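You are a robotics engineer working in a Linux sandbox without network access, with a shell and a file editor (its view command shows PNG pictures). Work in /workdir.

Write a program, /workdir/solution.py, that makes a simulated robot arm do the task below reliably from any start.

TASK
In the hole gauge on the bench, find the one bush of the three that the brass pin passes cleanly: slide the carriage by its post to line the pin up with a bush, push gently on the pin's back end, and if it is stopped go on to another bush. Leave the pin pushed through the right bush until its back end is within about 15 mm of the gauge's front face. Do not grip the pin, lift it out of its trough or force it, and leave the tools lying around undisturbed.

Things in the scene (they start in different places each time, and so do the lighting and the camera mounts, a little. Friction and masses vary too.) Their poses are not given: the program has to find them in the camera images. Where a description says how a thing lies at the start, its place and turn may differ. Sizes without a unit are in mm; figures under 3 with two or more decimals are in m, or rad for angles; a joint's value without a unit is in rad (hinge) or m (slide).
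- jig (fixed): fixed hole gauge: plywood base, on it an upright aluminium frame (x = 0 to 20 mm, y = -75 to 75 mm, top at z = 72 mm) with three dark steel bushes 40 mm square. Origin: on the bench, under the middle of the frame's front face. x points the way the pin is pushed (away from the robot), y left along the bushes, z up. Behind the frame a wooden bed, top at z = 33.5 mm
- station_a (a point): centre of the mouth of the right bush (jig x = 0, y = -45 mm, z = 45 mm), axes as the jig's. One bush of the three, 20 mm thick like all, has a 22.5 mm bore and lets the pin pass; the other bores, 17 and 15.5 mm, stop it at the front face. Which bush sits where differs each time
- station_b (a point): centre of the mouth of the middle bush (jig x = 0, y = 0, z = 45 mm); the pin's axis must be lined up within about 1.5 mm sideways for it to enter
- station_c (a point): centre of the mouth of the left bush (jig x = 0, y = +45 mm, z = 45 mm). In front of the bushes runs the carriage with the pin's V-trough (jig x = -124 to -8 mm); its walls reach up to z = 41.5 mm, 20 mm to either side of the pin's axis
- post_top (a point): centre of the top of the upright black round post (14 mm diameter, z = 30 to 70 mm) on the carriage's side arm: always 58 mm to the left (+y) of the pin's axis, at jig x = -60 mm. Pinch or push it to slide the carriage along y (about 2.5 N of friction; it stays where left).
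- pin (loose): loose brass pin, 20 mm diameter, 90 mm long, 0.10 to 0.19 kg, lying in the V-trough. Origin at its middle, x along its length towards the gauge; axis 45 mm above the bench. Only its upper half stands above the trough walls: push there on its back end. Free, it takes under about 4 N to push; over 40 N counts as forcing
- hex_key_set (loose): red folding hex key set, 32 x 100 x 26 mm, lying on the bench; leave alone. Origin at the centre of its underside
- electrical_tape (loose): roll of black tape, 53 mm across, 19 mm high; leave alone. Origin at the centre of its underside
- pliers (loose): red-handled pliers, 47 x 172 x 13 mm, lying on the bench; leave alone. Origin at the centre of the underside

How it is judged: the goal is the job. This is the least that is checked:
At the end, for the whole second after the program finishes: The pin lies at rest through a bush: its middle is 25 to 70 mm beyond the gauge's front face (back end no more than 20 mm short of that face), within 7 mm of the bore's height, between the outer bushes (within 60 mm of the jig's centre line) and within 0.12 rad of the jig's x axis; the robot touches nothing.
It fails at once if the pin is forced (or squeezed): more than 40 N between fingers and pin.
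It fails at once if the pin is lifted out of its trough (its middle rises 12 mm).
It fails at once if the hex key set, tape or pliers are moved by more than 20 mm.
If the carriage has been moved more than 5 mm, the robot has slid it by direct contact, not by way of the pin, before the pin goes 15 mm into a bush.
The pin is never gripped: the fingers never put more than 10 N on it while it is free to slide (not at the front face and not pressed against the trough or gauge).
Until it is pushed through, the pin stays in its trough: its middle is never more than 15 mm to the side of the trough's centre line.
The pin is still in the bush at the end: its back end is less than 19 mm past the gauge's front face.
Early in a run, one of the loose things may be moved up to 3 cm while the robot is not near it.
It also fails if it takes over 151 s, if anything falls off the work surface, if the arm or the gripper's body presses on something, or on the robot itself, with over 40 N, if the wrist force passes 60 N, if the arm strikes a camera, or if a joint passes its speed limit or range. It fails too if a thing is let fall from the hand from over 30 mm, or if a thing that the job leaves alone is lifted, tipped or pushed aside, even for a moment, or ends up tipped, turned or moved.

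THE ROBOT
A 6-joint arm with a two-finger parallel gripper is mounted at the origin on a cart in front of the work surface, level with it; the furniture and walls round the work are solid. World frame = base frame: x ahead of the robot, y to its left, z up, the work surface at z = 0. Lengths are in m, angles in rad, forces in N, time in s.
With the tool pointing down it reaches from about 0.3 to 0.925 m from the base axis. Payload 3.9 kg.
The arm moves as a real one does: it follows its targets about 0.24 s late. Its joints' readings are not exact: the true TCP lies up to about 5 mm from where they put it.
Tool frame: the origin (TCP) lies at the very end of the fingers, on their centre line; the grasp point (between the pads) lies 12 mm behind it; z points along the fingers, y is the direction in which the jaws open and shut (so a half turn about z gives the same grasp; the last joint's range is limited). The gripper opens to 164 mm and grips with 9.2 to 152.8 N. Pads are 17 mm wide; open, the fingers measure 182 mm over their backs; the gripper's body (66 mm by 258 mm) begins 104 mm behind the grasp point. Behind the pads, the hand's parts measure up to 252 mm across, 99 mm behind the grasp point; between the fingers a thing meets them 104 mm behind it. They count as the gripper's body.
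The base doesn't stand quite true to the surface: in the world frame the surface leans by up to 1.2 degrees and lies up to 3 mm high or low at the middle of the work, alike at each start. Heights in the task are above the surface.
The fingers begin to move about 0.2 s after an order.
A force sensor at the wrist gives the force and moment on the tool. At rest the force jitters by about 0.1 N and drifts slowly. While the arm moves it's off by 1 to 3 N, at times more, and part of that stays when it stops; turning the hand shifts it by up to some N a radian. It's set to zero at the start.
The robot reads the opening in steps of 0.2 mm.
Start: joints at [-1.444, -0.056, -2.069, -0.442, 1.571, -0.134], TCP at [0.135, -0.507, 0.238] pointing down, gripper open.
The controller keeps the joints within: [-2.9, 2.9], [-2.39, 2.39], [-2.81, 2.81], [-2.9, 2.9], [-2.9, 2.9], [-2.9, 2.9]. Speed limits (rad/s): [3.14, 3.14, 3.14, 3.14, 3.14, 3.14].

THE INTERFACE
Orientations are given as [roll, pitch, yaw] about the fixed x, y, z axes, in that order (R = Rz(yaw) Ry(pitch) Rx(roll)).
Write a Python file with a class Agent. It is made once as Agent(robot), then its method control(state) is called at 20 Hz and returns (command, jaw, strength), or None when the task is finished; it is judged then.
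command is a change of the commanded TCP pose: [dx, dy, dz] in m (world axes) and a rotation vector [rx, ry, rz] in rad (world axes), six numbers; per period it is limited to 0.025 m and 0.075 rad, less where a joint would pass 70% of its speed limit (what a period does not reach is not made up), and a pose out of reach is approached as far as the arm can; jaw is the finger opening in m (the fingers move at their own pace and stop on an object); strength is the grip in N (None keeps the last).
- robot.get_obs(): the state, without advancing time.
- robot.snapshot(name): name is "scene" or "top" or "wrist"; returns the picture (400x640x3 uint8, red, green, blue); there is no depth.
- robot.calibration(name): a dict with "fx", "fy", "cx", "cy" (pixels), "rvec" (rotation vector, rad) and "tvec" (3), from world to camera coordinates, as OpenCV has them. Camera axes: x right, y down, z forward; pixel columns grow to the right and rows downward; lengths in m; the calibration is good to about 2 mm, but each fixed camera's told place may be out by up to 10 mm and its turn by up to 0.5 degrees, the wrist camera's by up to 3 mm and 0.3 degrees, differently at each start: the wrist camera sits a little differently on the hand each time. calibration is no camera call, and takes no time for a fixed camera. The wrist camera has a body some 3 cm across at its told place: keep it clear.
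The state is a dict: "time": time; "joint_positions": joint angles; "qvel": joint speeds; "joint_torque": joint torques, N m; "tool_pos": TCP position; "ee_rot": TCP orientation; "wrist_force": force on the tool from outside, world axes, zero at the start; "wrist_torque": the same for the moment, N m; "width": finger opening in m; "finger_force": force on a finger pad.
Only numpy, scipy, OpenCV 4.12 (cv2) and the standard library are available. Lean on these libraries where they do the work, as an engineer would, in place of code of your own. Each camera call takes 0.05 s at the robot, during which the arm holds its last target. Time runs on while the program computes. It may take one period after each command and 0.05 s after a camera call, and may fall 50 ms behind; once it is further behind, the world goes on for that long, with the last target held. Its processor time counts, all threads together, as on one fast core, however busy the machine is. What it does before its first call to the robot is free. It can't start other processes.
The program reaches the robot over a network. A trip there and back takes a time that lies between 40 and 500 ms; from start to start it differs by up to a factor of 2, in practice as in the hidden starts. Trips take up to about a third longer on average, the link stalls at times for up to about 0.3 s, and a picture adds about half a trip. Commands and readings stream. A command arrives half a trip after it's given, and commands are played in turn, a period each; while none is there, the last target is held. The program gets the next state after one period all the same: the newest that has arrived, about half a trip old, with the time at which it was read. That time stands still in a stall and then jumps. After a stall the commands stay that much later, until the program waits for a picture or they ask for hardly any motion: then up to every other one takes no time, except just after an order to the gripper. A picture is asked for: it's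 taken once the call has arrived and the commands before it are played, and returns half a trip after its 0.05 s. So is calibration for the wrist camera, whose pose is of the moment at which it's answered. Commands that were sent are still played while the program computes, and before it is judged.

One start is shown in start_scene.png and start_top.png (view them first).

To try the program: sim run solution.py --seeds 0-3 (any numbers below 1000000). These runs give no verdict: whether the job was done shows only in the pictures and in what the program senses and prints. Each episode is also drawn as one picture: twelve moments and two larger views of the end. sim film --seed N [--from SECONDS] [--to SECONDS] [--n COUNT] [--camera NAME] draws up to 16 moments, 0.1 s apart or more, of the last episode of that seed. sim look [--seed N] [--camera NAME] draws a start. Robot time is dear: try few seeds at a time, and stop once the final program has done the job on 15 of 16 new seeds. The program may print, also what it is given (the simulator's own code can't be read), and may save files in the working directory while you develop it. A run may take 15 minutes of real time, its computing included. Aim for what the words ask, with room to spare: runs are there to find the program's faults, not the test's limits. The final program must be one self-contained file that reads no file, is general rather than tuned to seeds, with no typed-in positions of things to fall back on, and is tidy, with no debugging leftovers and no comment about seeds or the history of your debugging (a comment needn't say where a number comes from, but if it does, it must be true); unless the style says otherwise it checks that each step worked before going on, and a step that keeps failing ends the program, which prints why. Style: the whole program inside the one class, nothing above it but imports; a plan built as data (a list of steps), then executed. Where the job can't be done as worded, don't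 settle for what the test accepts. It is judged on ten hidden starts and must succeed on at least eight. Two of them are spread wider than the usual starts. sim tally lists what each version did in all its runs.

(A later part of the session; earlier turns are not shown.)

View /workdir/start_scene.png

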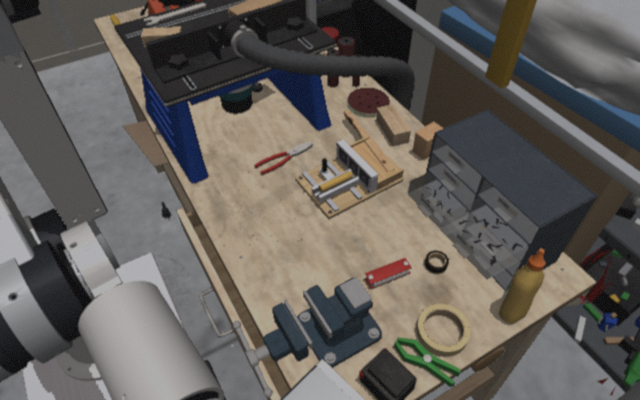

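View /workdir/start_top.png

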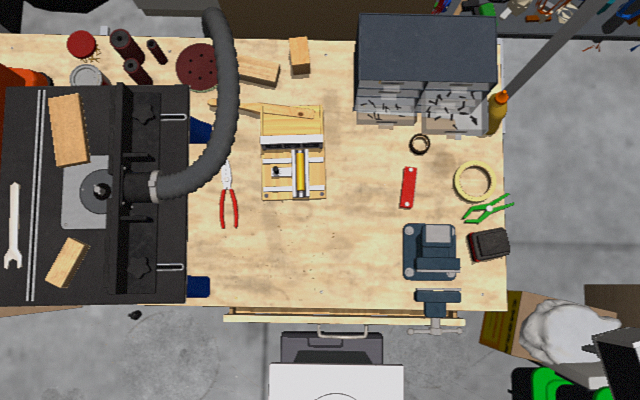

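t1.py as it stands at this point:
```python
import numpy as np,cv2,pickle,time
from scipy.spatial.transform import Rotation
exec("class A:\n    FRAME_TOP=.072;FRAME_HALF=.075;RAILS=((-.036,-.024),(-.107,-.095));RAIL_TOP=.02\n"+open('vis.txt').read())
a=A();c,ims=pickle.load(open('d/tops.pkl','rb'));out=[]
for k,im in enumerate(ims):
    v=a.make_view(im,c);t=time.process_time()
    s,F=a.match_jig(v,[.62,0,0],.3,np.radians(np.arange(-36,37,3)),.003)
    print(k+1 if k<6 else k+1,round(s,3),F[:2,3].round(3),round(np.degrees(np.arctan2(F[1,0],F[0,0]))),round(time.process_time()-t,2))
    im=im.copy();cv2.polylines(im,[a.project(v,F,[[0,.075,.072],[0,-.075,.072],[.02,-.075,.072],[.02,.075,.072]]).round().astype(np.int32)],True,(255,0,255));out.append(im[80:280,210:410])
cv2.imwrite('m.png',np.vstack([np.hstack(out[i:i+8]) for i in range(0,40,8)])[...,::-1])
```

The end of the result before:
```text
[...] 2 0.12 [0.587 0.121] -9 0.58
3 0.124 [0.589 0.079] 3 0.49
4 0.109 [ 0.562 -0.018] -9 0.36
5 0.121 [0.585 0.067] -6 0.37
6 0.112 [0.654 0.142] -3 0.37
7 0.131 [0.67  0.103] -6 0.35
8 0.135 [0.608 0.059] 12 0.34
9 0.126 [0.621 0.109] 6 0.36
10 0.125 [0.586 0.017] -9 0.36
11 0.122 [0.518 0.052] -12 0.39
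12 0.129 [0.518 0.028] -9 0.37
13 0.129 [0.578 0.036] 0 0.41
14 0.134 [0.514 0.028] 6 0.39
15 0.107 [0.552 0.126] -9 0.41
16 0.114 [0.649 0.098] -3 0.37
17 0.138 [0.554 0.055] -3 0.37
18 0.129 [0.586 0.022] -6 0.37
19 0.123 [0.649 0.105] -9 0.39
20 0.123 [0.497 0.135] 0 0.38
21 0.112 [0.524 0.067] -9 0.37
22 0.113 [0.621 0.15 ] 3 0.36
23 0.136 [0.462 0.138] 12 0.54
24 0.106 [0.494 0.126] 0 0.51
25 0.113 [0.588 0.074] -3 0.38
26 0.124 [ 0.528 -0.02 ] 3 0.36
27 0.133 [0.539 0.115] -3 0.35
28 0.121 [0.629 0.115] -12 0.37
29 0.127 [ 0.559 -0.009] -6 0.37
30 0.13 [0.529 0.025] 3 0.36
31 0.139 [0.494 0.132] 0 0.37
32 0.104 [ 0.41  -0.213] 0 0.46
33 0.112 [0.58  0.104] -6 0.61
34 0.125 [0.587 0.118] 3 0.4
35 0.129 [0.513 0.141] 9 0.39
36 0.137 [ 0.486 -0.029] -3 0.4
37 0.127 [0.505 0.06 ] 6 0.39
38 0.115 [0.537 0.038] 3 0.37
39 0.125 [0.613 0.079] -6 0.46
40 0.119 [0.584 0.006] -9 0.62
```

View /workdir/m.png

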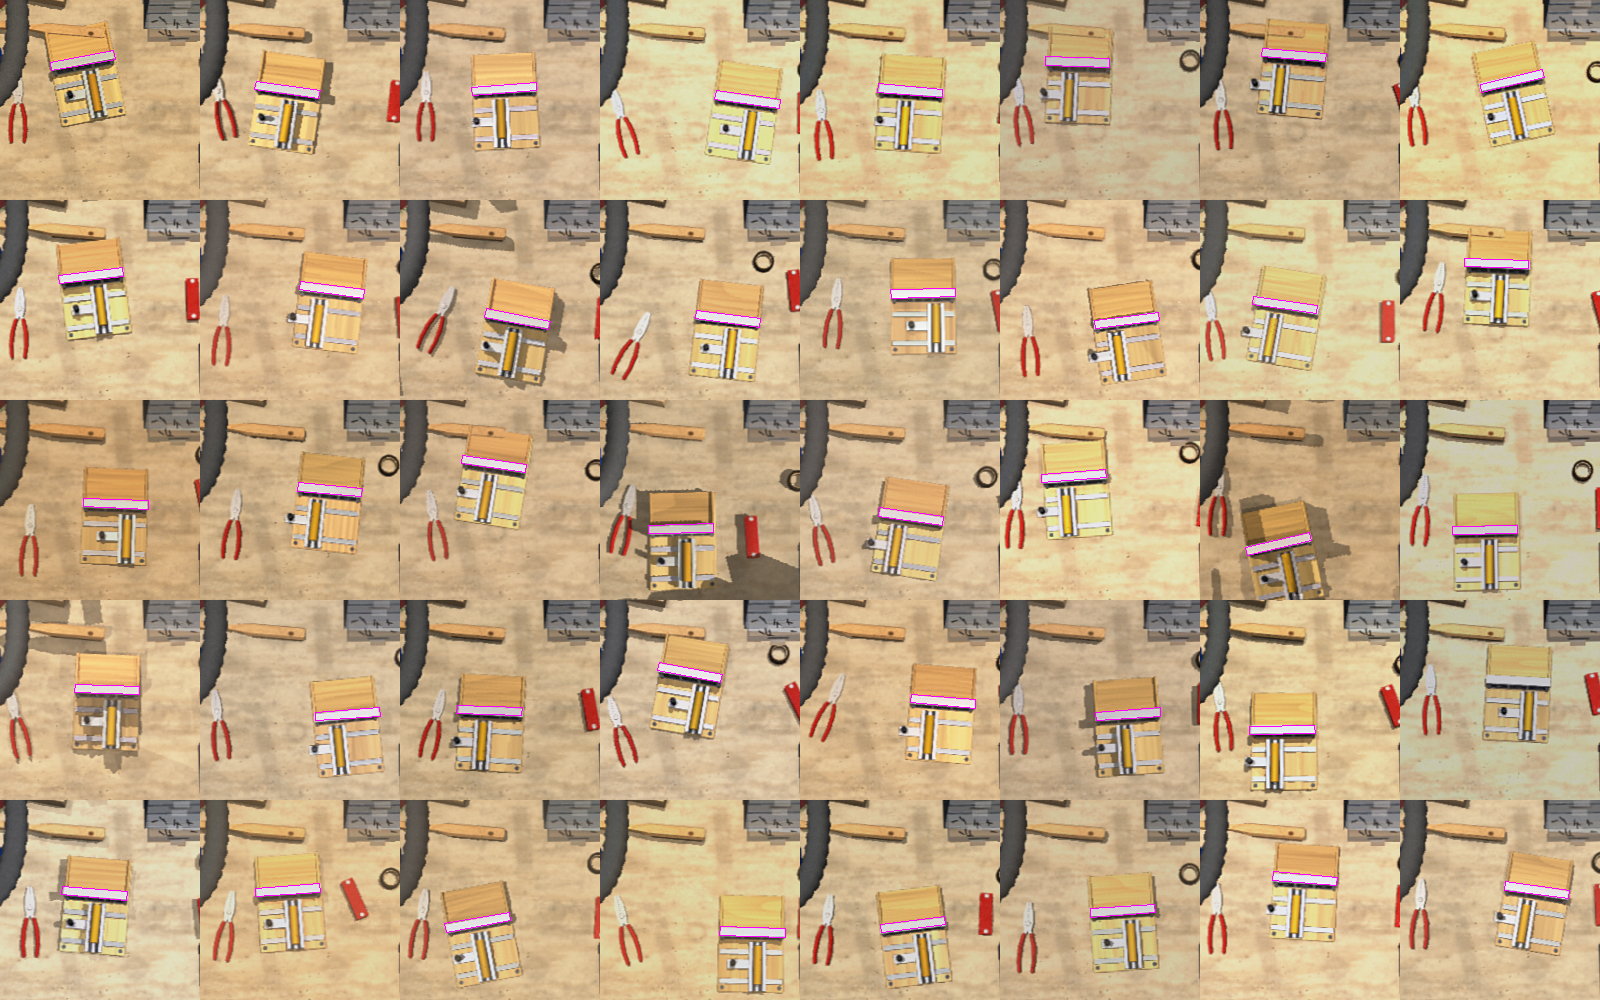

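```bash
cd /workdir; python3 - <<'E'
s=open('vis.txt').read()
s=s.replace('''"warmth": (rgb[..., 0] - rgb[..., 2]) / (rgb.sum(axis=2) + 20),''','''"warmth": np.maximum(rgb[..., 0] - rgb[..., 2], 0) / (rgb.sum(axis=2) + 20),''')
s=s.replace('''(sides[0] + sides[1]) / 2 -''','''np.minimum(*sides) -''')
s=s.replace('''np.mean(np.sqrt(np.clip(contrasts, 0, 0.25)), axis=0) ** 2''','''np.exp(np.log(np.clip(contrasts, 0.005, 0.25)).mean(axis=0))''')
s+='''
    def match_pin(self, view, jig):
        """Coarse (x, y) of the pin's middle in the jig: brass with bare metal all round.
        Returns (contrast, x, y)."""
        xs, ys = np.arange(-0.150, 0.010, 0.001), np.arange(-0.085, 0.085, 0.001)
        grid = np.stack([*np.meshgrid(xs, ys), np.full((len(ys), len(xs)), self.AXIS_Z)], axis=-1)
        plane = self.sample(view["warmth"], self.project(view, jig, grid))
        kernel = np.full((35, 101), -1, np.float32)
        kernel[7:-7, 5:-5] = 1
        kernel /= np.where(kernel > 0, np.sum(kernel > 0), np.sum(kernel < 0))
        _, peak, _, (column, row) = cv2.minMaxLoc(cv2.matchTemplate(plane, kernel, cv2.TM_CCORR))
        return peak, xs[column + 50], ys[row + 17]

    def jig_edges(self, eye, pin_x, pin_y):
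        """The straight edges of the gauge, seen from `eye` (jig frame), as
        (part, start, end, direction out of the face, what the face looks like)."""
        ex, ey, ez = np.eye(3)
        half, top = self.FRAME_HALF, self.FRAME_TOP
        edges = []
        for side in (-1, 1):
            x = self.FRAME_DEPTH * (side > 0)
            edges.append(("frame", (x, -half, top), (x, half, top), side * ex, "metal"))
            edges.append(("frame", (0, side * half, top), (self.FRAME_DEPTH, side * half, top),
                          side * ey, "metal"))
            for rail in self.RAILS:
                x = rail[side > 0]
                if side * (eye[0] - x) < 0:
                    edges.append(("rail", (x, -half, self.RAIL_TOP), (x, half, self.RAIL_TOP),
                                  side * ex, "metal"))
            if eye[0] < -0.04:
                for centre in self.STATIONS.values():
                    y, z = centre + side * self.BUSH_HALF, self.AXIS_Z
                    edges.append(("bush", (0, y, z - self.BUSH_HALF), (0, y, z + self.BUSH_HALF),
                                  side * ey, "dark"))
                    z += side * self.BUSH_HALF
                    edges.append(("bush", (0, centre - self.BUSH_HALF, z),
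                                  (0, centre + self.BUSH_HALF, z), side * ez, "dark"))
            for offset, out in ((self.WALL_OUTER, side * ey), (self.WALL_INNER, -side * ey)):
                y = pin_y + side * offset
                edges.append(("trough", (self.TROUGH[0], y, self.WALL_TOP),
                              (self.TROUGH[1], y, self.WALL_TOP), out, "metal"))
            post = np.array([self.POST_X, pin_y + self.POST_OFFSET, 0])
            out = np.cross(ez, eye - post) * side
            out /= np.linalg.norm(out)
            rim = post + self.POST_RADIUS * out
            edges.append(("post", rim + 0.040 * ez, rim + self.POST_TOP * ez, out, "dark"))
            rim = [(pin_x + side * self.PIN_HALF, pin_y + self.PIN_RADIUS * np.sin(angle),
                    self.AXIS_Z + self.PIN_RADIUS * np.cos(angle))
                   for angle in np.arctan2(eye[1] - pin_y, eye[2] - self.AXIS_Z) + np.linspace(-0.9, 0.9, 5)]
            if side * (eye[0] - rim[0][0]) < 0:
                edges += [("pin", a, b, side * ex, "brass") for a, b in zip(rim, rim[1:])]
        return edges

    def hidden(self, points, eye, pin_x, pin_y):
        """Which points (jig frame) lie behind the frame, the carriage or the pin."""
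        post_y, r = pin_y + self.POST_OFFSET, self.POST_RADIUS
        boxes = np.array([
            [(0.001, -self.FRAME_HALF, 0), (self.FRAME_DEPTH, self.FRAME_HALF, self.FRAME_TOP - 0.001)],
            [(self.TROUGH[0] - 0.002, pin_y - 0.023, 0), (self.TROUGH[1] + 0.002, pin_y + 0.023, 0.041)],
            [(pin_x - self.PIN_HALF, pin_y - 0.009, 0), (pin_x + self.PIN_HALF, pin_y + 0.009, 0.052)],
            [(self.POST_X - r, post_y - r, 0), (self.POST_X + r, post_y + r, self.POST_TOP)]])
        along = (boxes[:, :, None] - points) / (eye - points + 1e-9)
        enter, leave = along.min(axis=1).max(axis=-1), along.max(axis=1).min(axis=-1)
        return np.any((enter < leave) & (enter > 0), axis=0)

    def find_edges(self, view, frame, edges, search):
        """Look across each model edge for the colour step that suits it. Returns, for the
        points where there is one: edge index, point, pixel normal and the step's pixel."""
        index, points = [], []
        for i, (_, start, end, _, _) in enumerate(edges):
            count = max(1, round(np.linalg.norm(np.subtract(end, start)) / 0.0025))
            share = np.linspace(0, 1, count + 2)[1:-1, None]
            points.append((1 - share) * start + share * end)
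            index += [i] * count
        index, points = np.array(index), np.vstack(points)
        along = np.array([np.subtract(edge[2], edge[1]) for edge in edges])[index]
        out = np.array([edge[3] for edge in edges])[index]
        look = np.array([edge[4] for edge in edges])[index, None]
        pixels = self.project(view, frame, points)
        tangent = self.project(view, frame, points + 0.01 * along) - pixels
        tangent /= np.linalg.norm(tangent, axis=1, keepdims=True)
        normal = tangent[:, ::-1] * (1, -1)
        outward = self.project(view, frame, points + 0.001 * out) - pixels
        normal *= np.sign(np.sum(normal * outward, axis=1, keepdims=True))

        offsets = np.arange(-search - 1.5, search + 1.75, 0.5)
        lines = pixels[:, None] + offsets[:, None] * normal[:, None]
        rgb, warmth = (np.mean([self.sample(view[key], lines + k * tangent[:, None])
                                for k in (-1, 0, 1)], axis=0) for key in ("rgb", "warmth"))
        step, warmer = rgb[:, 4:] - rgb[:, :-4], warmth[:, 4:] - warmth[:, :-4]
        strength, lighter = np.linalg.norm(step, axis=2), step.sum(axis=2) > 0
        suits = np.select([look == "dark", look == "brass"], [lighter, warmer < -0.03],
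                          (warmer > 0.03) | ~lighter)
        before, peak, after = strength[:, :-2], strength[:, 1:-1], strength[:, 2:]
        merit = peak * (suits[:, 1:-1] & (peak >= before) & (peak > after))
        rows, best = np.arange(len(points)), merit.argmax(axis=1)
        before, peak, after = before[rows, best], peak[rows, best], after[rows, best]
        shift = offsets[3:-3][best] + 0.25 * (after - before) / (2 * peak - before - after + 1e-6)
        found = (merit[rows, best] > 12) & np.all((pixels > 4) & (pixels < (636, 396)), axis=1)
        return index[found], points[found], normal[found], (pixels + shift[:, None] * normal)[found]

    def behind_hand(self, view, pixels):
        """Which pixels of a wrist picture the fingers or the gripper's body cover."""
        covered = pixels[:, 1] > self.project(view, view["tool"], (0.016, 0, -0.075))[1]
        for side in (-1, 1):
            inner = view["width"] / 2 - 0.002
            corners = [(x, side * y, z) for x in (-0.011, 0.011) for y, z in
                       ((inner, 0.002), (inner + 0.013, 0.002), (inner, -0.08), (inner + 0.026, -0.08))]
            hull = cv2.convexHull(self.project(view, view["tool"], corners).astype(np.float32))
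            covered |= [cv2.pointPolygonTest(hull, tuple(p), False) > 0 for p in pixels.tolist()]
        return covered

    def fit_jig(self, view, jig, pin_x, pin_y, slack):
        """Fit the jig's frame and the pin's place in it to the edges in a wrist picture;
        `slack` is how far the frame may be from the guess (3 shifts, 3 turns).
        Returns (frame, pin x, pin y, number of well fitting points for each part)."""
        def frame_of(q):
            return jig @ self.pose(Rotation.from_rotvec(q[3:6]), q[:3])

        q = np.zeros(8)
        for search in (5, 4, 3, 2, 2):
            frame, x, y = frame_of(q), pin_x + q[6], pin_y + q[7]
            eye = np.linalg.inv(view["camera"] @ frame)[:3, 3]
            edges = self.jig_edges(eye, x, y)
            index, points, normal, seen = self.find_edges(view, frame, edges, search)
            keep = ~(self.hidden(points, eye, x, y) | self.behind_hand(view, seen))
            parts = np.array([edge[0] for edge in edges])[index[keep]]
            points, normal, seen = points[keep], normal[keep], seen[keep]
            slides = np.column_stack([parts == "pin", np.isin(parts, ("pin", "post", "trough")),
                                      np.zeros(len(parts))])

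            def misfit(p):
                moved = points + slides * np.append(p[6:] - q[6:], 0)
                return np.sum((self.project(view, frame_of(p), moved) - seen) * normal, axis=1)

            def residuals(p):
                error = misfit(p)
                return np.concatenate([error / np.sqrt(1 + (4 * error / search) ** 2),
                                       p / (*slack, 0.02, 0.02)])

            fit = least_squares(residuals, q, x_scale=0.001, max_nfev=8)
            good, q = np.abs(misfit(fit.x)) < 0.7, fit.x
        return frame_of(q), pin_x + q[6], pin_y + q[7], Counter(parts[good].tolist())

    def fit_mount(self, view):
        """The shift (tool axes) that puts the model's fingertips on those in a wrist picture.
        Returns (shift, share of the model's points that fit)."""
        ex, ey, ez = np.eye(3)
        edges = []
        for side in (-1, 1):
            y, x = side * view["width"] / 2, self.PAD_HALF
            edges += [("pad", (-x, y, 0), (x, y, 0), ez, "dark"),
                      ("pad", (-x, y, 0), (-x, y, -0.015), -ex, "dark"),
                      ("tip", (self.FINGER_HALF, y + side * 0.002, 0),
                       (self.FINGER_HALF, y + side * 0.009, 0), ez, "dark")]
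        shift = np.zeros(3)
        for search in (9, 6, 3, 2):
            frame = view["tool"] @ self.pose(Rotation.identity(), shift)
            _, points, normal, seen = self.find_edges(view, frame, edges, search)

            def misfit(p):
                return np.sum((self.project(view, view["tool"], points + p) - seen) * normal, axis=1)

            shift = least_squares(lambda p: np.append(misfit(p), p / 0.01), shift,
                                  loss="soft_l1", f_scale=0.5, x_scale=0.001).x
        return shift, int(np.sum(np.abs(misfit(shift)) < 1))
'''
open('vis.txt','w').write(s)
open('const.txt','w').write('''    # The gauge, in the jig's frame (m).
    FRAME_HALF, FRAME_DEPTH, FRAME_TOP = 0.075, 0.020, 0.072
    STATIONS = {"right": -0.045, "middle": 0.0, "left": 0.045}
    BUSH_HALF, AXIS_Z = 0.020, 0.045
    RAILS, RAIL_TOP = ((-0.036, -0.024), (-0.106, -0.094)), 0.018
    TROUGH, WALL_INNER, WALL_OUTER, WALL_TOP = (-0.124, -0.008), 0.012, 0.020, 0.0415
    POST_X, POST_OFFSET, POST_RADIUS, POST_TOP = -0.060, 0.058, 0.007, 0.070
    PIN_HALF, PIN_RADIUS = 0.045, 0.010

    # The fingers (m).
    FINGER_HALF, PAD_HALF, FINGER_THICKNESS = 0.0085, 0.0075, 0.009
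''')
E
cat > dv.py <<'E'
import numpy as np,cv2,pickle,time
from collections import Counter
from scipy.spatial.transform import Rotation
from scipy.optimize import least_squares
np.set_printoptions(precision=2,suppress=True,linewidth=220)
def draw(a,v,F,x,y,k=3):
    eye=np.linalg.inv(v['camera']@F)[:3,3];E=a.jig_edges(eye,x,y)
    idx,P,n,seen=a.find_edges(v,F,E,2);keep=~(a.hidden(P,eye,x,y)|a.behind_hand(v,seen))
    im=cv2.resize(v['rgb'].astype(np.uint8)[:290,:,::-1],None,fx=k,fy=k,interpolation=cv2.INTER_CUBIC)
    p=a.project(v,F,P);e=((seen-p)*n).sum(1)
    for u,ee in zip(p[keep],e[keep]):cv2.circle(im,tuple(((u+.5)*k).astype(int)),2,(0,255,0) if abs(ee)<.5 else (0,0,255) if ee>0 else (255,0,0),-1)
    r={}
    for i,ed in enumerate(E):
        m=keep&(idx==i)
        if m.sum()>1:
            st=np.array(ed[1])-(np.array([0,y,0]) if ed[0]=='trough' else 0)
            r[(ed[0],tuple(np.round(st*1e3).astype(int).tolist()) if ed[0] not in('post','pin') else int(np.sign(ed[3][0])),'xyz'[np.abs(ed[3]).argmax()])]=np.median(e[m])
    c=a.project(v,F,[-.05,0,.04])[0]*k;c=int(np.clip(c-400,0,640*k-800))
    return im[:,c:c+800],r
E
cat > t2.py <<'E'
from dv import *
exec("class A:\n"+open('const.txt').read()+open('vis.txt').read())
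a=A();c,ims=pickle.load(open('d/tops.pkl','rb'))
for k in (31,3,14,23,22):
    v=a.make_view(ims[k],c);s,F=a.match_jig(v,[.62,0,0],.3,np.radians(np.arange(-36,37,3)),.003);print(s,F[:2,3],a.match_jig(v,[.42,-.25,0],.15,np.radians(np.arange(-36,37,3)),.003)[0])
L=pickle.load(open('d/p1.pkl','rb'));o=pickle.load(open('d/p0.pkl','rb'));out=[]
for i,o in enumerate([o]+L):
    v=a.make_view(o['wrist'][1],o['wrist'][0]);st=o['st'];v['tool']=a.pose(Rotation.from_euler('xyz',st['ee_rot']),st['tool_pos']);v['width']=st['width']
    sh,n=a.fit_mount(v);print('mount',sh*1e3,n)
    if i==0: S=sh;continue
    v['camera']=v['camera']@v['tool']@a.pose(Rotation.identity(),S)@np.linalg.inv(v['tool'])
    t=time.process_time()
    s,F=a.match_jig(v,[.658,.127,0],.03,np.radians(np.arange(5,14,1)),.001);pk,x,y=a.match_pin(v,F);t1=time.process_time()
    print(' coarse',s,F[:3,3]*1e3,pk,x,y)
    F,x,y,n=a.fit_jig(v,F,x,y,(.01,.01,.005,.015,.015,.05))
    print(' ',F[:3,3]*1e3,Rotation.from_matrix(F[:3,:3]).as_euler('xyz',degrees=True),np.array([x,y])*1e3,dict(n),t1-t,time.process_time()-t1)
    im,r=draw(a,v,F,x,y);out.append(im);print('   ',{k:round(float(x),1) for k,x in r.items()})
cv2.imwrite('m.png',np.vstack([np.hstack(out[:2]),np.hstack(out[2:4])]))
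E
python3 t2.py
```

View /workdir/m.png

```text
0.0896003320813179 [0.61 0.05] 0.028739459812641144
0.09278268367052078 [ 0.56 -0.02] 0.04226872697472572
0.09901994466781616 [0.55 0.12] 0.03578346595168114
0.09350375831127167 [0.49 0.13] 0.03119642473757267
0.12469923496246338 [0.46 0.14] 0.040828458964824677
mount [-2.4  -2.15 -3.18] 29
mount [-2.38 -2.23 -2.74] 29
 coarse 0.09860505908727646 [664.2  114.89   0.  ] 0.24388250708580017 -0.06499999999999992 -0.014999999999999944
  [665.82 114.6   -1.66] [ 0.14 -0.55  9.92] [-66.43 -14.35] {'frame': 136, 'bush': 127, 'trough': 168, 'post': 13, 'rail': 82, 'pin': 8} 0.3580493320000002 0.1039973070000002
    {('frame', (0, -75, 72), 'x'): -0.0, ('frame', (0, -75, 72), 'y'): 0.4, ('bush', (0, -65, 25), 'y'): -0.0, ('bush', (0, -65, 25), 'z'): -0.3, ('bush', (0, -20, 25), 'y'): -0.0, ('bush', (0, -20, 25), 'z'): 0.0, ('bush', (0, 25, 25), 'y'): -0.2, ('bush', (0, 25, 25), 'z'): 0.0, ('trough', (-124, -20, 42), 'y'): -0.1, ('trough', (-124, -12, 42), 'y'): -0.1, ('post', -1, 'x'): -0.2, ('frame', (20, -75, 72), 'x'): -0.1, ('frame', (0, 75, 72), 'y'): -0.2, ('rail', (-24, -75, 18), 'x'): 0.1, ('rail', (-94, -75, 18), 'x'): -0.0, ('bush', (0, -25, 25), 'y'): -0.2, ('bush', (0, 20, 25), 'y'): -0.0, ('bush', (0, 65, 25), 'y'): 0.1, ('trough', (-124, 20, 42), 'y'): -0.3, ('trough', (-124, 12, 42), 'y'): -0.1, ('post', 1, 'x'): -0.9, ('pin', 1, 'x'): 0.1}
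mount [-2.34 -2.23 -2.7 ] 29
 coarse 0.05695163458585739 [667.1  114.27   0.  ] 0.25756487250328064 -0.06299999999999992 -0.014999999999999944
  [668.31 114.88   0.02] [ 0.32 -0.65  9.95] [-66.17 -14.41] {'frame': 136, 'bush': 148, 'trough': 123, 'post': 15, 'rail': 73, 'pin': 8} 0.34046123500000025 0.10418767699999965
    {('frame', (0, -75, 72), 'x'): 0.0, ('frame', (0, -75, 72), 'y'): -0.2, ('bush', (0, -65, 25), 'y'): 0.2, ('bush', (0, -65, 25), 'z'): 0.0, ('bush', (0, -20, 25), 'y'): -0.0, ('bush', (0, -20, 25), 'z'): -0.1, ('bush', (0, 25, 25), 'y'): -0.3, ('bush', (0, 25, 25), 'z'): -0.0, ('trough', (-124, -20, 42), 'y'): -0.5, ('trough', (-124, -12, 42), 'y'): -0.1, ('post', -1, 'y'): -0.1, ('frame', (20, -75, 72), 'x'): -0.1, ('frame', (0, 75, 72), 'y'): -0.3, ('rail', (-24, -75, 18), 'x'): 0.3, ('rail', (-94, -75, 18), 'x'): -0.0, ('bush', (0, -25, 25), 'y'): -0.2, ('bush', (0, -65, 65), 'z'): 0.6, ('bush', (0, 20, 25), 'y'): -0.0, ('bush', (0, -20, 65), 'z'): 0.7, ('bush', (0, 65, 25), 'y'): 0.2, ('bush', (0, 25, 65), 'z'): 0.8, ('trough', (-124, 20, 42), 'y'): -0.6, ('trough', (-124, 12, 42), 'y'): -0.1, ('post', 1, 'y'): -0.8, ('pin', 1, 'x'): -0.2}
mount [-2.43 -2.23 -2.61] 30
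 coarse 0.049177467823028564 [667.15 115.41   0.  ] 0.21525949239730835 -0.060999999999999915 -0.013999999999999943
  [668.14 115.86   0.12] [ 0.36 -0.73  9.91] [-66.22 -14.59] {'frame': 114, 'bush': 141, 'trough': 131, 'post': 3, 'rail': 66, 'pin': 8} 0.3420889520000001 0.0957087320000003
    {('frame', (0, -75, 72), 'x'): 0.0, ('frame', (0, -75, 72), 'y'): 0.3, ('bush', (0, -65, 25), 'y'): 0.1, ('bush', (0, -65, 25), 'z'): -0.1, ('bush', (0, -20, 25), 'y'): -0.1, ('bush', (0, 25, 25), 'y'): -0.4, ('bush', (0, 25, 25), 'z'): -0.1, ('trough', (-124, -20, 42), 'y'): -0.0, ('trough', (-124, -12, 42), 'y'): -0.0, ('post', -1, 'x'): 0.2, ('frame', (20, -75, 72), 'x'): -0.1, ('rail', (-24, -75, 18), 'x'): 0.1, ('rail', (-94, -75, 18), 'x'): 0.0, ('bush', (0, -25, 25), 'y'): -0.2, ('bush', (0, -65, 65), 'z'): 0.8, ('bush', (0, 20, 25), 'y'): 0.0, ('bush', (0, -20, 65), 'z'): 0.6, ('bush', (0, 65, 25), 'y'): 0.2, ('bush', (0, 25, 65), 'z'): 0.5, ('trough', (-124, 20, 42), 'y'): -0.1, ('trough', (-124, 12, 42), 'y'): 0.0, ('post', 1, 'x'): -1.2, ('pin', 1, 'x'): -0.1}
mount [-2.37 -2.2  -2.96] 30
 coarse 0.09008180350065231 [665.53 113.1    0.  ] 0.18815770745277405 -0.06599999999999992 -0.011999999999999941
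  [665.23 115.37   1.14] [ 0.1  -0.55  9.87] [-66.17 -14.84] {'frame': 116, 'rail': 74, 'bush': 136, 'trough': 129, 'post': 22, 'pin': 13} 0.3830822509999994 0.20107530699999998
    {('frame', (0, -75, 72), 'x'): -0.1, ('rail', (-106, -75, 18), 'x'): 0.2, ('bush', (0, -65, 25), 'y'): -0.1, ('bush', (0, -65, 25), 'z'): -0.2, ('bush', (0, -20, 25), 'y'): -0.2, ('bush', (0, -20, 25), 'z'): -0.2, ('bush', (0, 25, 25), 'y'): -0.5, ('bush', (0, 25, 25), 'z'): -0.2, ('trough', (-124, -20, 42), 'y'): 0.3, ('trough', (-124, -12, 42), 'y'): 0.2, ('post', -1, 'x'): -0.4, ('pin', -1, 'x'): -0.3, ('frame', (20, -75, 72), 'x'): -0.2, ('frame', (0, 75, 72), 'y'): -0.3, ('rail', (-24, -75, 18), 'x'): 0.1, ('bush', (0, -25, 25), 'y'): -0.2, ('bush', (0, -65, 65), 'z'): 0.7, ('bush', (0, 20, 25), 'y'): -0.3, ('bush', (0, -20, 65), 'z'): 0.7, ('trough', (-124, 20, 42), 'y'): 0.0, ('trough', (-124, 12, 42), 'y'): -0.2, ('post', 1, 'x'): -0.5, ('pin', 1, 'x'): -0.3}
mount [-14.82  -5.69  40.45] 17
 coarse 0.06829045712947845 [665.53 113.1    0.  ] 0.18856555223464966 -0.06599999999999992 -0.011999999999999941
  [665.21 115.45   1.32] [ 0.16 -0.58  9.91] [-66.11 -14.92] {'frame': 110, 'rail': 72, 'bush': 143, 'trough': 128, 'post': 20, 'pin': 14} 0.39059768000000084 0.19348775299999943
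    {('frame', (0, -75, 72), 'x'): -0.1, ('rail', (-106, -75, 18), 'x'): 0.2, ('bush', (0, -65, 25), 'y'): -0.1, ('bush', (0, -65, 25), 'z'): -0.2, ('bush', (0, -20, 25), 'y'): -0.2, ('bush', (0, -20, 25), 'z'): -0.1, ('bush', (0, 25, 25), 'y'): -0.4, ('bush', (0, 25, 25), 'z'): -0.1, ('trough', (-124, -20, 42), 'y'): 0.3, ('trough', (-124, -12, 42), 'y'): 0.2, ('post', -1, 'x'): -0.5, ('pin', -1, 'x'): -0.2, ('frame', (20, -75, 72), 'x'): -0.3, ('rail', (-24, -75, 18), 'x'): 0.1, ('bush', (0, -25, 25), 'y'): -0.2, ('bush', (0, -65, 65), 'z'): 0.6, ('bush', (0, 20, 25), 'y'): -0.4, ('bush', (0, -20, 65), 'z'): 0.6, ('trough', (-124, 20, 42), 'y'): -0.0, ('trough', (-124, 12, 42), 'y'): -0.1, ('post', 1, 'x'): -0.5, ('pin', 1, 'x'): -0.3}
mount [-8.88 -4.58 19.27] 18
 coarse 0.04050203785300255 [666.16 117.49   0.  ] 0.13489162921905518 -0.06799999999999992 -0.014999999999999944
  [664.87 113.94  -0.16] [ 0.17 -0.23 10.01] [-66.31 -14.13] {'frame': 65, 'rail': 50, 'bush': 114, 'trough': 65, 'post': 24, 'pin': 16} 0.3447204460000002 0.09065927500000015
    {('frame', (0, -75, 72), 'x'): -0.0, ('rail', (-106, -75, 18), 'x'): 0.3, ('bush', (0, -65, 25), 'z'): -0.1, ('bush', (0, -20, 25), 'y'): -0.2, ('bush', (0, -20, 25), 'z'): -0.1, ('bush', (0, 25, 25), 'y'): -0.2, ('bush', (0, 25, 25), 'z'): 0.1, ('trough', (-124, -12, 42), 'y'): 0.1, ('post', -1, 'x'): -0.0, ('pin', -1, 'x'): 0.2, ('frame', (20, -75, 72), 'x'): -0.2, ('frame', (0, 75, 72), 'y'): -0.5, ('rail', (-24, -75, 18), 'x'): 0.2, ('bush', (0, -25, 25), 'y'): -0.1, ('bush', (0, 20, 25), 'y'): -0.1, ('bush', (0, -20, 65), 'z'): 1.1, ('bush', (0, 65, 25), 'y'): -0.1, ('trough', (-124, 20, 42), 'y'): -0.0, ('trough', (-124, 12, 42), 'y'): 0.1, ('post', 1, 'x'): -0.2, ('pin', 1, 'x'): -0.0}
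mount [-2.83 -2.54 -1.49] 29
 coarse 0.04311322048306465 [662.68 113.47   0.  ] 0.2185455858707428 -0.05199999999999991 -0.016999999999999946
  [664.71 113.75   0.16] [ 0.04 -0.2   9.89] [-52.   -14.25] {'frame': 63, 'rail': 50, 'bush': 71, 'trough': 84, 'post': 24} 0.33511870199999905 0.09169937899999958
    {('frame', (0, -75, 72), 'x'): -0.1, ('rail', (-106, -75, 18), 'x'): 0.1, ('bush', (0, -20, 25), 'z'): -0.2, ('bush', (0, 25, 25), 'y'): -0.2, ('bush', (0, 25, 25), 'z'): 0.1, ('trough', (-124, -12, 42), 'y'): -0.1, ('post', -1, 'x'): -0.1, ('frame', (20, -75, 72), 'x'): -0.3, ('frame', (0, 75, 72), 'y'): -0.5, ('rail', (-24, -75, 18), 'x'): 0.3, ('bush', (0, 20, 25), 'y'): -0.1, ('bush', (0, -20, 65), 'z'): 1.2, ('bush', (0, 65, 25), 'y'): -0.0, ('trough', (-124, 20, 42), 'y'): 0.0, ('trough', (-124, 12, 42), 'y'): -0.1, ('post', 1, 'x'): -0.1}
```

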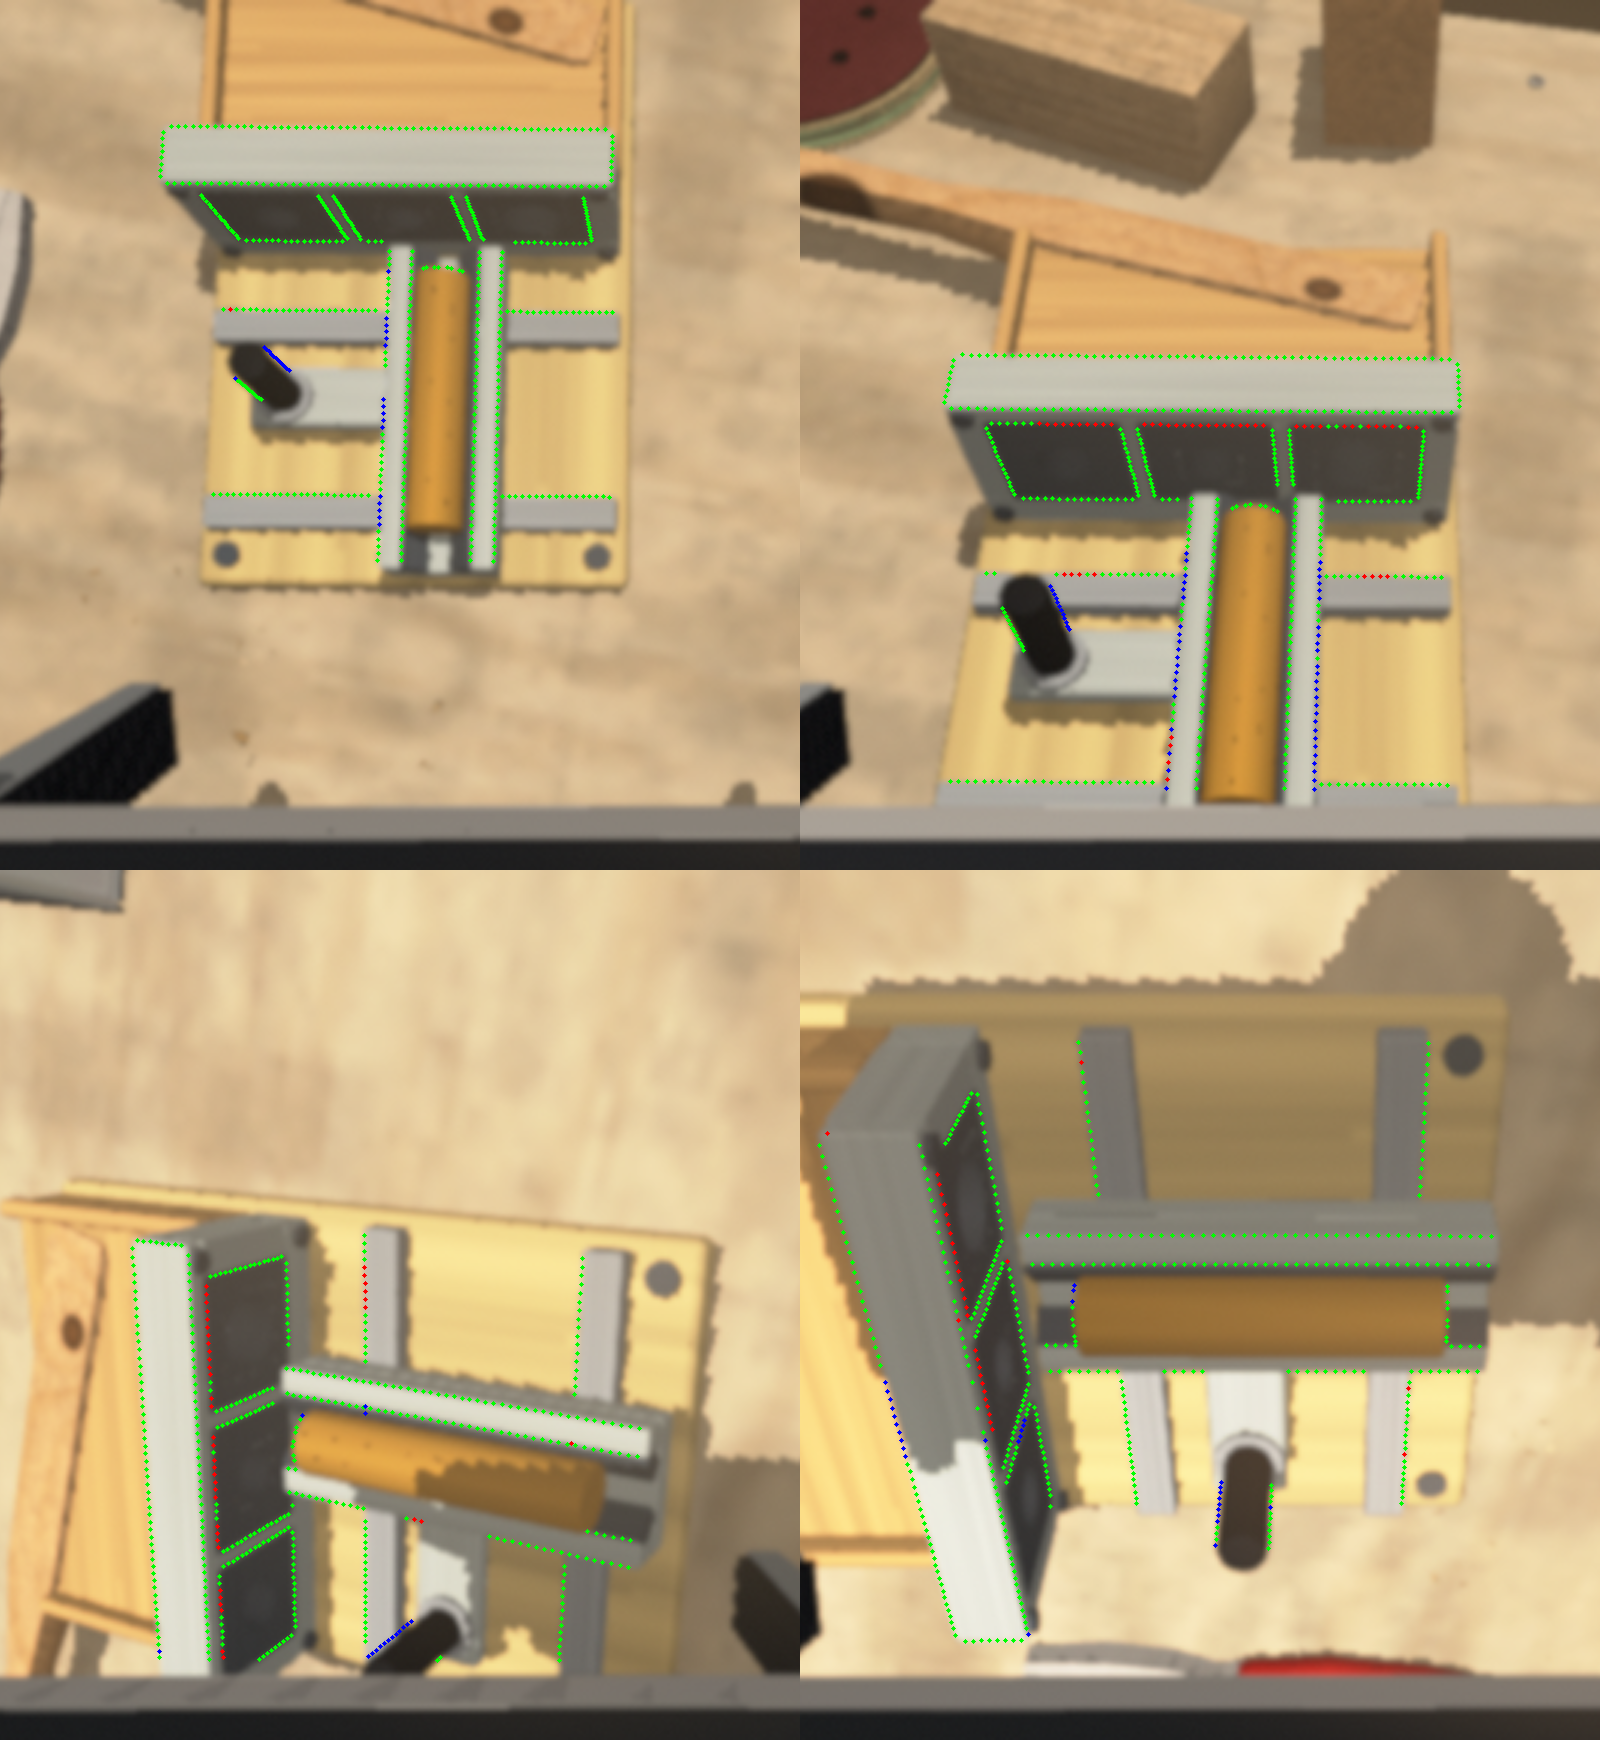

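```bash
cd /workdir; cat > clr.py <<'E'
import cv2,numpy as np,pickle
from scipy.optimize import least_squares
from scipy.spatial.transform import Rotation as Ro
np.set_printoptions(precision=3,suppress=True,linewidth=200)
o=pickle.load(open('d/p0.pkl','rb'))
J=Ro.from_euler('z',9.9,degrees=True);P=J.apply(np.array([[20,75,72],[20,-75,72],[-60,43.6,70],[-116,68,12],[-116,-68,12]])/1e3)+[.6655,.115,0]
U={'top':[(651,357),(808,328),(699,434),(688,503),(827,477)],'scene':[(829,357),(935,436),(790,409),(732,462),(822,546)]}
def pr(n,X,d):
    c=o[n][0];Y=Ro.from_rotvec(c['rvec']).apply(X)+c['tvec']+[d[0],d[1],0];return (Y[:,:2]/Y[:,2:]*c['fx']+[c['cx'],c['cy']]+.3)*2.5
D={n:least_squares(lambda d:(pr(n,P,d)-U[n]).ravel(),[0,0]).x for n in U}
top=np.array([(415,484),(470,470),(515,440),(548,385),(563,320),(569,250),(562,180),(545,110)],float)
sc=np.array([(600,103),(640,128),(700,148),(770,158),(850,163),(930,163),(985,172),(1005,200)],float)
sc=np.vstack([np.linspace(a,b,30) for a,b in zip(sc,sc[1:])])
H=[]
for u in top:
    c=o['top'][0];R=Ro.from_rotvec(c['rvec']).inv();p=-R.apply(c['tvec']+[*D['top'],0]);d=R.apply([(u[0]/2.5-.3-c['cx'])/c['fx'],(u[1]/2.5-.3-c['cy'])/c['fx'],1])
    X=p+np.linspace(.9,1.4,500)[:,None]*d;e=np.linalg.norm(pr('scene',X,D['scene'])[:,None]-sc,axis=2).min(1);H.append(X[e.argmin()])
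H=np.array(H);print(H);H=np.vstack([np.linspace(a,b,10) for a,b in zip(H,H[1:])])
def fk(q):
    R=Ro.from_euler('z',q[0]);p=np.array([0,0,.2735]);pts=[]
    R=R*Ro.from_euler('y',q[1]);p=p+R.apply([0,0,.423]);pts.append(p)
    R=R*Ro.from_euler('y',-q[2]);p=p+R.apply([0,0,.3556]);pts.append(p)
    R=R*Ro.from_euler('y',q[3]);p=p+R.apply([0,.0702,.2227]);pts.append(p)
    R=R*Ro.from_euler('z',-(q[4]-np.pi/2)*SG)*Ro.from_euler('y',np.pi/2)
    return p+R.apply([0,0,.3053]),R.apply([0,0,1]),pts
SG=1
st=pickle.load(open('d/p1.pkl','rb'))[3]['st']
if np.linalg.norm(fk(st['joint_positions'])[0]-st['tool_pos'])>.002:SG=-1
def box(X,lo,hi): return np.linalg.norm(np.maximum(np.maximum(np.array(lo)-X,X-np.array(hi)),0),axis=1).min()
for jx,jy,yaw in [(.658,.127,9),(.654,.142,-12),(.62,.155,-10),(.68,.16,-10),(.462,.138,12),(.45,.15,-12),(.45,-.04,0),(.6,0,-10),(.66,.03,0),(.53,.15,-10)]:
    J=Ro.from_euler('z',yaw,degrees=True);O=np.array([jx,jy,0])
    for nm,p in [('postL',(-.06,.103,.052)),('postR',(-.06,.013,.052)),('pushL0',(-.135,.045,.048)),('pushL',(-.02,.045,.048)),('pushR0',(-.135,-.045,.048)),('pushR',(-.02,-.045,.048))]:
        T=O+J.apply(p);r=max(0,np.arctan((T[1]-.06)/.33));b=0 if 'post' in nm else max(0,np.arctan((jx-.55)/.35))
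        R=J*Ro.from_euler('x',r)*Ro.from_euler('y',-b)*Ro.from_euler('xyz',[180,0,-90],degrees=True)
        q=least_squares(lambda q:np.r_[fk(q)[0]-T,fk(q)[1]-R.apply([0,0,1])],[0,.2,-2.2,-.8,1.57]).x
        Ht=R.inv().apply(H-T);ch=min(box(Ht,(-.033,-.129,-.225),(.033,.129,-.116)),box(Ht,(-.042,-.042,-.39),(.042,.042,-.22)))-.021
        B=R.apply(np.vstack([np.array(np.meshgrid([-.033,.033],np.linspace(-.129,.129,9),np.linspace(-.225,-.116,6))).reshape(3,-1).T,[[.09,.016,-.233]]]))+T
        print((jx,jy,yaw),nm,'lean %2.0f %2.0f'%(np.degrees(r),np.degrees(b)),'q',q,'hose %.3f table %.3f cab %.3f'%(ch,box(B,(.29,.295,.2),(.74,1,.28)),box(B,(.76,-.34,0),(1,-.03,.22))))
E
python3 clr.py
```

```text
[[0.517 0.337 0.319]
 [0.526 0.295 0.324]
 [0.55  0.263 0.316]
 [0.595 0.242 0.298]
 [0.652 0.235 0.278]
 [0.718 0.235 0.252]
 [0.789 0.247 0.222]
 [0.871 0.271 0.176]]
(0.658, 0.127, 9) postL lean 26  0 q [ 0.03   0.495 -2.108 -0.971  2.017] hose 0.029 table 0.081 cab 0.148
(0.658, 0.127, 9) postR lean 12  0 q [-0.004  0.455 -2.096 -0.946  1.778] hose 0.071 table 0.139 cab 0.112
(0.658, 0.127, 9) pushL0 lean 15 17 q [-0.023  0.578 -2.583 -1.851  1.876] hose 0.088 table 0.138 cab 0.189
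(0.658, 0.127, 9) pushL lean 18 17 q [-0.01   0.641 -2.252 -1.581  1.921] hose 0.061 table 0.128 cab 0.123
(0.658, 0.127, 9) pushR0 lean  0 17 q [-0.055  0.563 -2.576 -1.861  1.637] hose 0.119 table 0.188 cab 0.153
(0.658, 0.127, 9) pushR lean  3 17 q [-0.039  0.617 -2.245 -1.574  1.684] hose 0.102 table 0.178 cab 0.084
(0.654, 0.142, -12) postL lean 31  0 q [ 0.056  0.63  -2.167 -1.381  2.084] hose 0.044 table 0.053 cab 0.128
(0.654, 0.142, -12) postR lean 18  0 q [ 0.008  0.493 -2.192 -1.185  1.877] hose 0.083 table 0.109 cab 0.097
(0.654, 0.142, -12) pushL0 lean 25 17 q [ 0.096  0.799 -2.56  -2.214  1.877] hose 0.087 table 0.072 cab 0.209
(0.654, 0.142, -12) pushL lean 22 17 q [ 0.061  0.736 -2.259 -1.816  1.837] hose 0.066 table 0.087 cab 0.121
(0.654, 0.142, -12) pushR0 lean 11 17 q [ 0.043  0.627 -2.627 -2.014  1.682] hose 0.124 table 0.128 cab 0.188
(0.654, 0.142, -12) pushR lean  7 17 q [ 0.026  0.621 -2.305 -1.666  1.623] hose 0.099 table 0.142 cab 0.085
(0.62, 0.155, -10) postL lean 32  0 q [ 0.067  0.609 -2.264 -1.451  2.113] hose 0.047 table 0.050 cab 0.152
(0.62, 0.155, -10) postR lean 20  0 q [ 0.012  0.458 -2.288 -1.242  1.909] hose 0.085 table 0.106 cab 0.124
(0.62, 0.155, -10) pushL0 lean 26 11 q [ 0.078  0.71  -2.621 -2.088  1.951] hose 0.090 table 0.075 cab 0.229
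(0.62, 0.155, -10) pushL lean 23 11 q [ 0.049  0.66  -2.311 -1.699  1.914] hose 0.070 table 0.087 cab 0.134
(0.62, 0.155, -10) pushR0 lean 13 11 q [ 0.024  0.511 -2.666 -1.847  1.744] hose 0.125 table 0.131 cab 0.207
(0.62, 0.155, -10) pushR lean  9 11 q [ 0.013  0.537 -2.341 -1.533  1.691] hose 0.103 table 0.143 cab 0.104
(0.68, 0.16, -10) postL lean 33  0 q [ 0.064  0.669 -2.088 -1.337  2.123] hose 0.032 table 0.048 cab 0.134
(0.68, 0.16, -10) postR lean 20  0 q [ 0.013  0.538 -2.116 -1.153  1.922] hose 0.073 table 0.103 cab 0.093
(0.68, 0.16, -10) pushL0 lean 27 20 q [ 0.111  0.882 -2.498 -2.307  1.885] hose 0.075 table 0.067 cab 0.205
(0.68, 0.16, -10) pushL lean 24 20 q [ 0.075  0.82  -2.204 -1.921  1.86 ] hose 0.056 table 0.080 cab 0.125
(0.68, 0.16, -10) pushR0 lean 13 20 q [ 0.051  0.726 -2.581 -2.139  1.706] hose 0.112 table 0.123 cab 0.177
(0.68, 0.16, -10) pushR lean 10 20 q [ 0.033  0.703 -2.264 -1.782  1.661] hose 0.090 table 0.136 cab 0.086
(0.462, 0.138, 12) postL lean 27  0 q [ 0.053  0.234 -2.638 -1.223  2.031] hose 0.073 table 0.071 cab 0.274
(0.462, 0.138, 12) postR lean 13  0 q [-0.002  0.152 -2.619 -1.151  1.798] hose 0.096 table 0.128 cab 0.247
(0.462, 0.138, 12) pushL0 lean 16  0 q [ 0.006  0.042 -2.819 -1.233  1.842] hose 0.133 table 0.118 cab 0.319
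(0.462, 0.138, 12) pushL lean 20  0 q [ 0.016  0.254 -2.522 -1.137  1.907] hose 0.069 table 0.103 cab 0.223
(0.462, 0.138, 12) pushR0 lean  1  0 q [-0.028  0.043 -2.82  -1.288  1.588] hose 0.153 table 0.173 cab 0.300
(0.462, 0.138, 12) pushR lean  5  0 q [-0.016  0.233 -2.516 -1.158  1.659] hose 0.097 table 0.159 cab 0.198
(0.45, 0.15, -12) postL lean 32  0 q [ 0.095  0.614 -2.74  -1.966  2.095] hose 0.102 table 0.050 cab 0.280
(0.45, 0.15, -12) postR lean 19  0 q [ 0.018  0.302 -2.765 -1.574  1.898] hose 0.138 table 0.106 cab 0.273
(0.45, 0.15, -12) pushL0 lean 26  0 q [ 0.067  0.744 -3.003 -2.309  2.009] hose 0.161 table 0.092 cab 0.348
(0.45, 0.15, -12) pushL lean 23  0 q [ 0.03   0.407 -2.654 -1.589  1.955] hose 0.113 table 0.090 cab 0.236
(0.45, 0.15, -12) pushR0 lean 13  0 q [-0.005  0.157 -2.968 -1.6    1.787] hose 0.193 table 0.151 cab 0.347
(0.45, 0.15, -12) pushR lean  9  0 q [-0.012  0.223 -2.649 -1.332  1.719] hose 0.148 table 0.147 cab 0.232
(0.45, -0.04, 0) postL lean  1  0 q [-0.026  0.118 -2.692 -1.239  1.58 ] hose 0.147 table 0.200 cab 0.248
(0.45, -0.04, 0) postR lean  0  0 q [-0.25   0.112 -2.701 -1.242  1.571] hose 0.228 table 0.289 cab 0.241
(0.45, -0.04, 0) pushL0 lean  0  0 q [-0.209 -0.021 -2.897 -1.305  1.571] hose 0.231 table 0.257 cab 0.316
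(0.45, -0.04, 0) pushL lean  0  0 q [-0.152  0.196 -2.604 -1.229  1.571] hose 0.188 table 0.257 cab 0.201
(0.45, -0.04, 0) pushR0 lean  0  0 q [-0.48   0.007 -2.87  -1.306  1.571] hose 0.311 table 0.347 cab 0.316
(0.45, -0.04, 0) pushR lean  0  0 q [-0.356  0.209 -2.582 -1.22   1.571] hose 0.277 table 0.347 cab 0.201
(0.6, 0, -10) postL lean  9  0 q [-0.009  0.397 -2.266 -1.118  1.725] hose 0.108 table 0.149 cab 0.104
(0.6, 0, -10) postR lean  0  0 q [-0.087  0.355 -2.29  -1.075  1.571] hose 0.162 table 0.217 cab 0.096
(0.6, 0, -10) pushL0 lean  1  8 q [-0.005  0.364 -2.609 -1.546  1.57 ] hose 0.145 table 0.172 cab 0.187
(0.6, 0, -10) pushL lean  0  8 q [-0.027  0.474 -2.292 -1.336  1.55 ] hose 0.130 table 0.187 cab 0.073
(0.6, 0, -10) pushR0 lean  0  8 q [-0.201  0.347 -2.663 -1.581  1.575] hose 0.229 table 0.256 cab 0.187
(0.6, 0, -10) pushR lean  0  8 q [-0.195  0.455 -2.342 -1.368  1.574] hose 0.220 table 0.276 cab 0.072
(0.66, 0.03, 0) postL lean 12  0 q [-0.005  0.462 -2.121 -1.012  1.788] hose 0.088 table 0.157 cab 0.095
(0.66, 0.03, 0) postR lean  0  0 q [-0.045  0.443 -2.123 -0.996  1.571] hose 0.129 table 0.219 cab 0.051
(0.66, 0.03, 0) pushL0 lean  3 17 q [-0.019  0.578 -2.596 -1.907  1.62 ] hose 0.124 table 0.194 cab 0.161
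(0.66, 0.03, 0) pushL lean  3 17 q [-0.015  0.624 -2.268 -1.625  1.619] hose 0.112 table 0.194 cab 0.073
(0.66, 0.03, 0) pushR0 lean  0 17 q [-0.197  0.573 -2.608 -1.909  1.63 ] hose 0.203 table 0.277 cab 0.147
(0.66, 0.03, 0) pushR lean  0 17 q [-0.156  0.618 -2.278 -1.627  1.617] hose 0.191 table 0.277 cab 0.032
(0.53, 0.15, -10) postL lean 31  0 q [ 0.075  0.551 -2.517 -1.648  2.101] hose 0.070 table 0.053 cab 0.211
(0.53, 0.15, -10) postR lean 19  0 q [ 0.012  0.35  -2.537 -1.38   1.895] hose 0.109 table 0.109 cab 0.197
(0.53, 0.15, -10) pushL0 lean 26  0 q [ 0.047  0.445 -2.747 -1.725  2.005] hose 0.117 table 0.083 cab 0.270
(0.53, 0.15, -10) pushL lean 23  0 q [ 0.024  0.449 -2.425 -1.386  1.958] hose 0.090 table 0.095 cab 0.164
(0.53, 0.15, -10) pushR0 lean 12  0 q [-0.007  0.204 -2.741 -1.408  1.774] hose 0.150 table 0.141 cab 0.265
(0.53, 0.15, -10) pushR lean  8  0 q [-0.011  0.329 -2.424 -1.207  1.717] hose 0.122 table 0.152 cab 0.152
```

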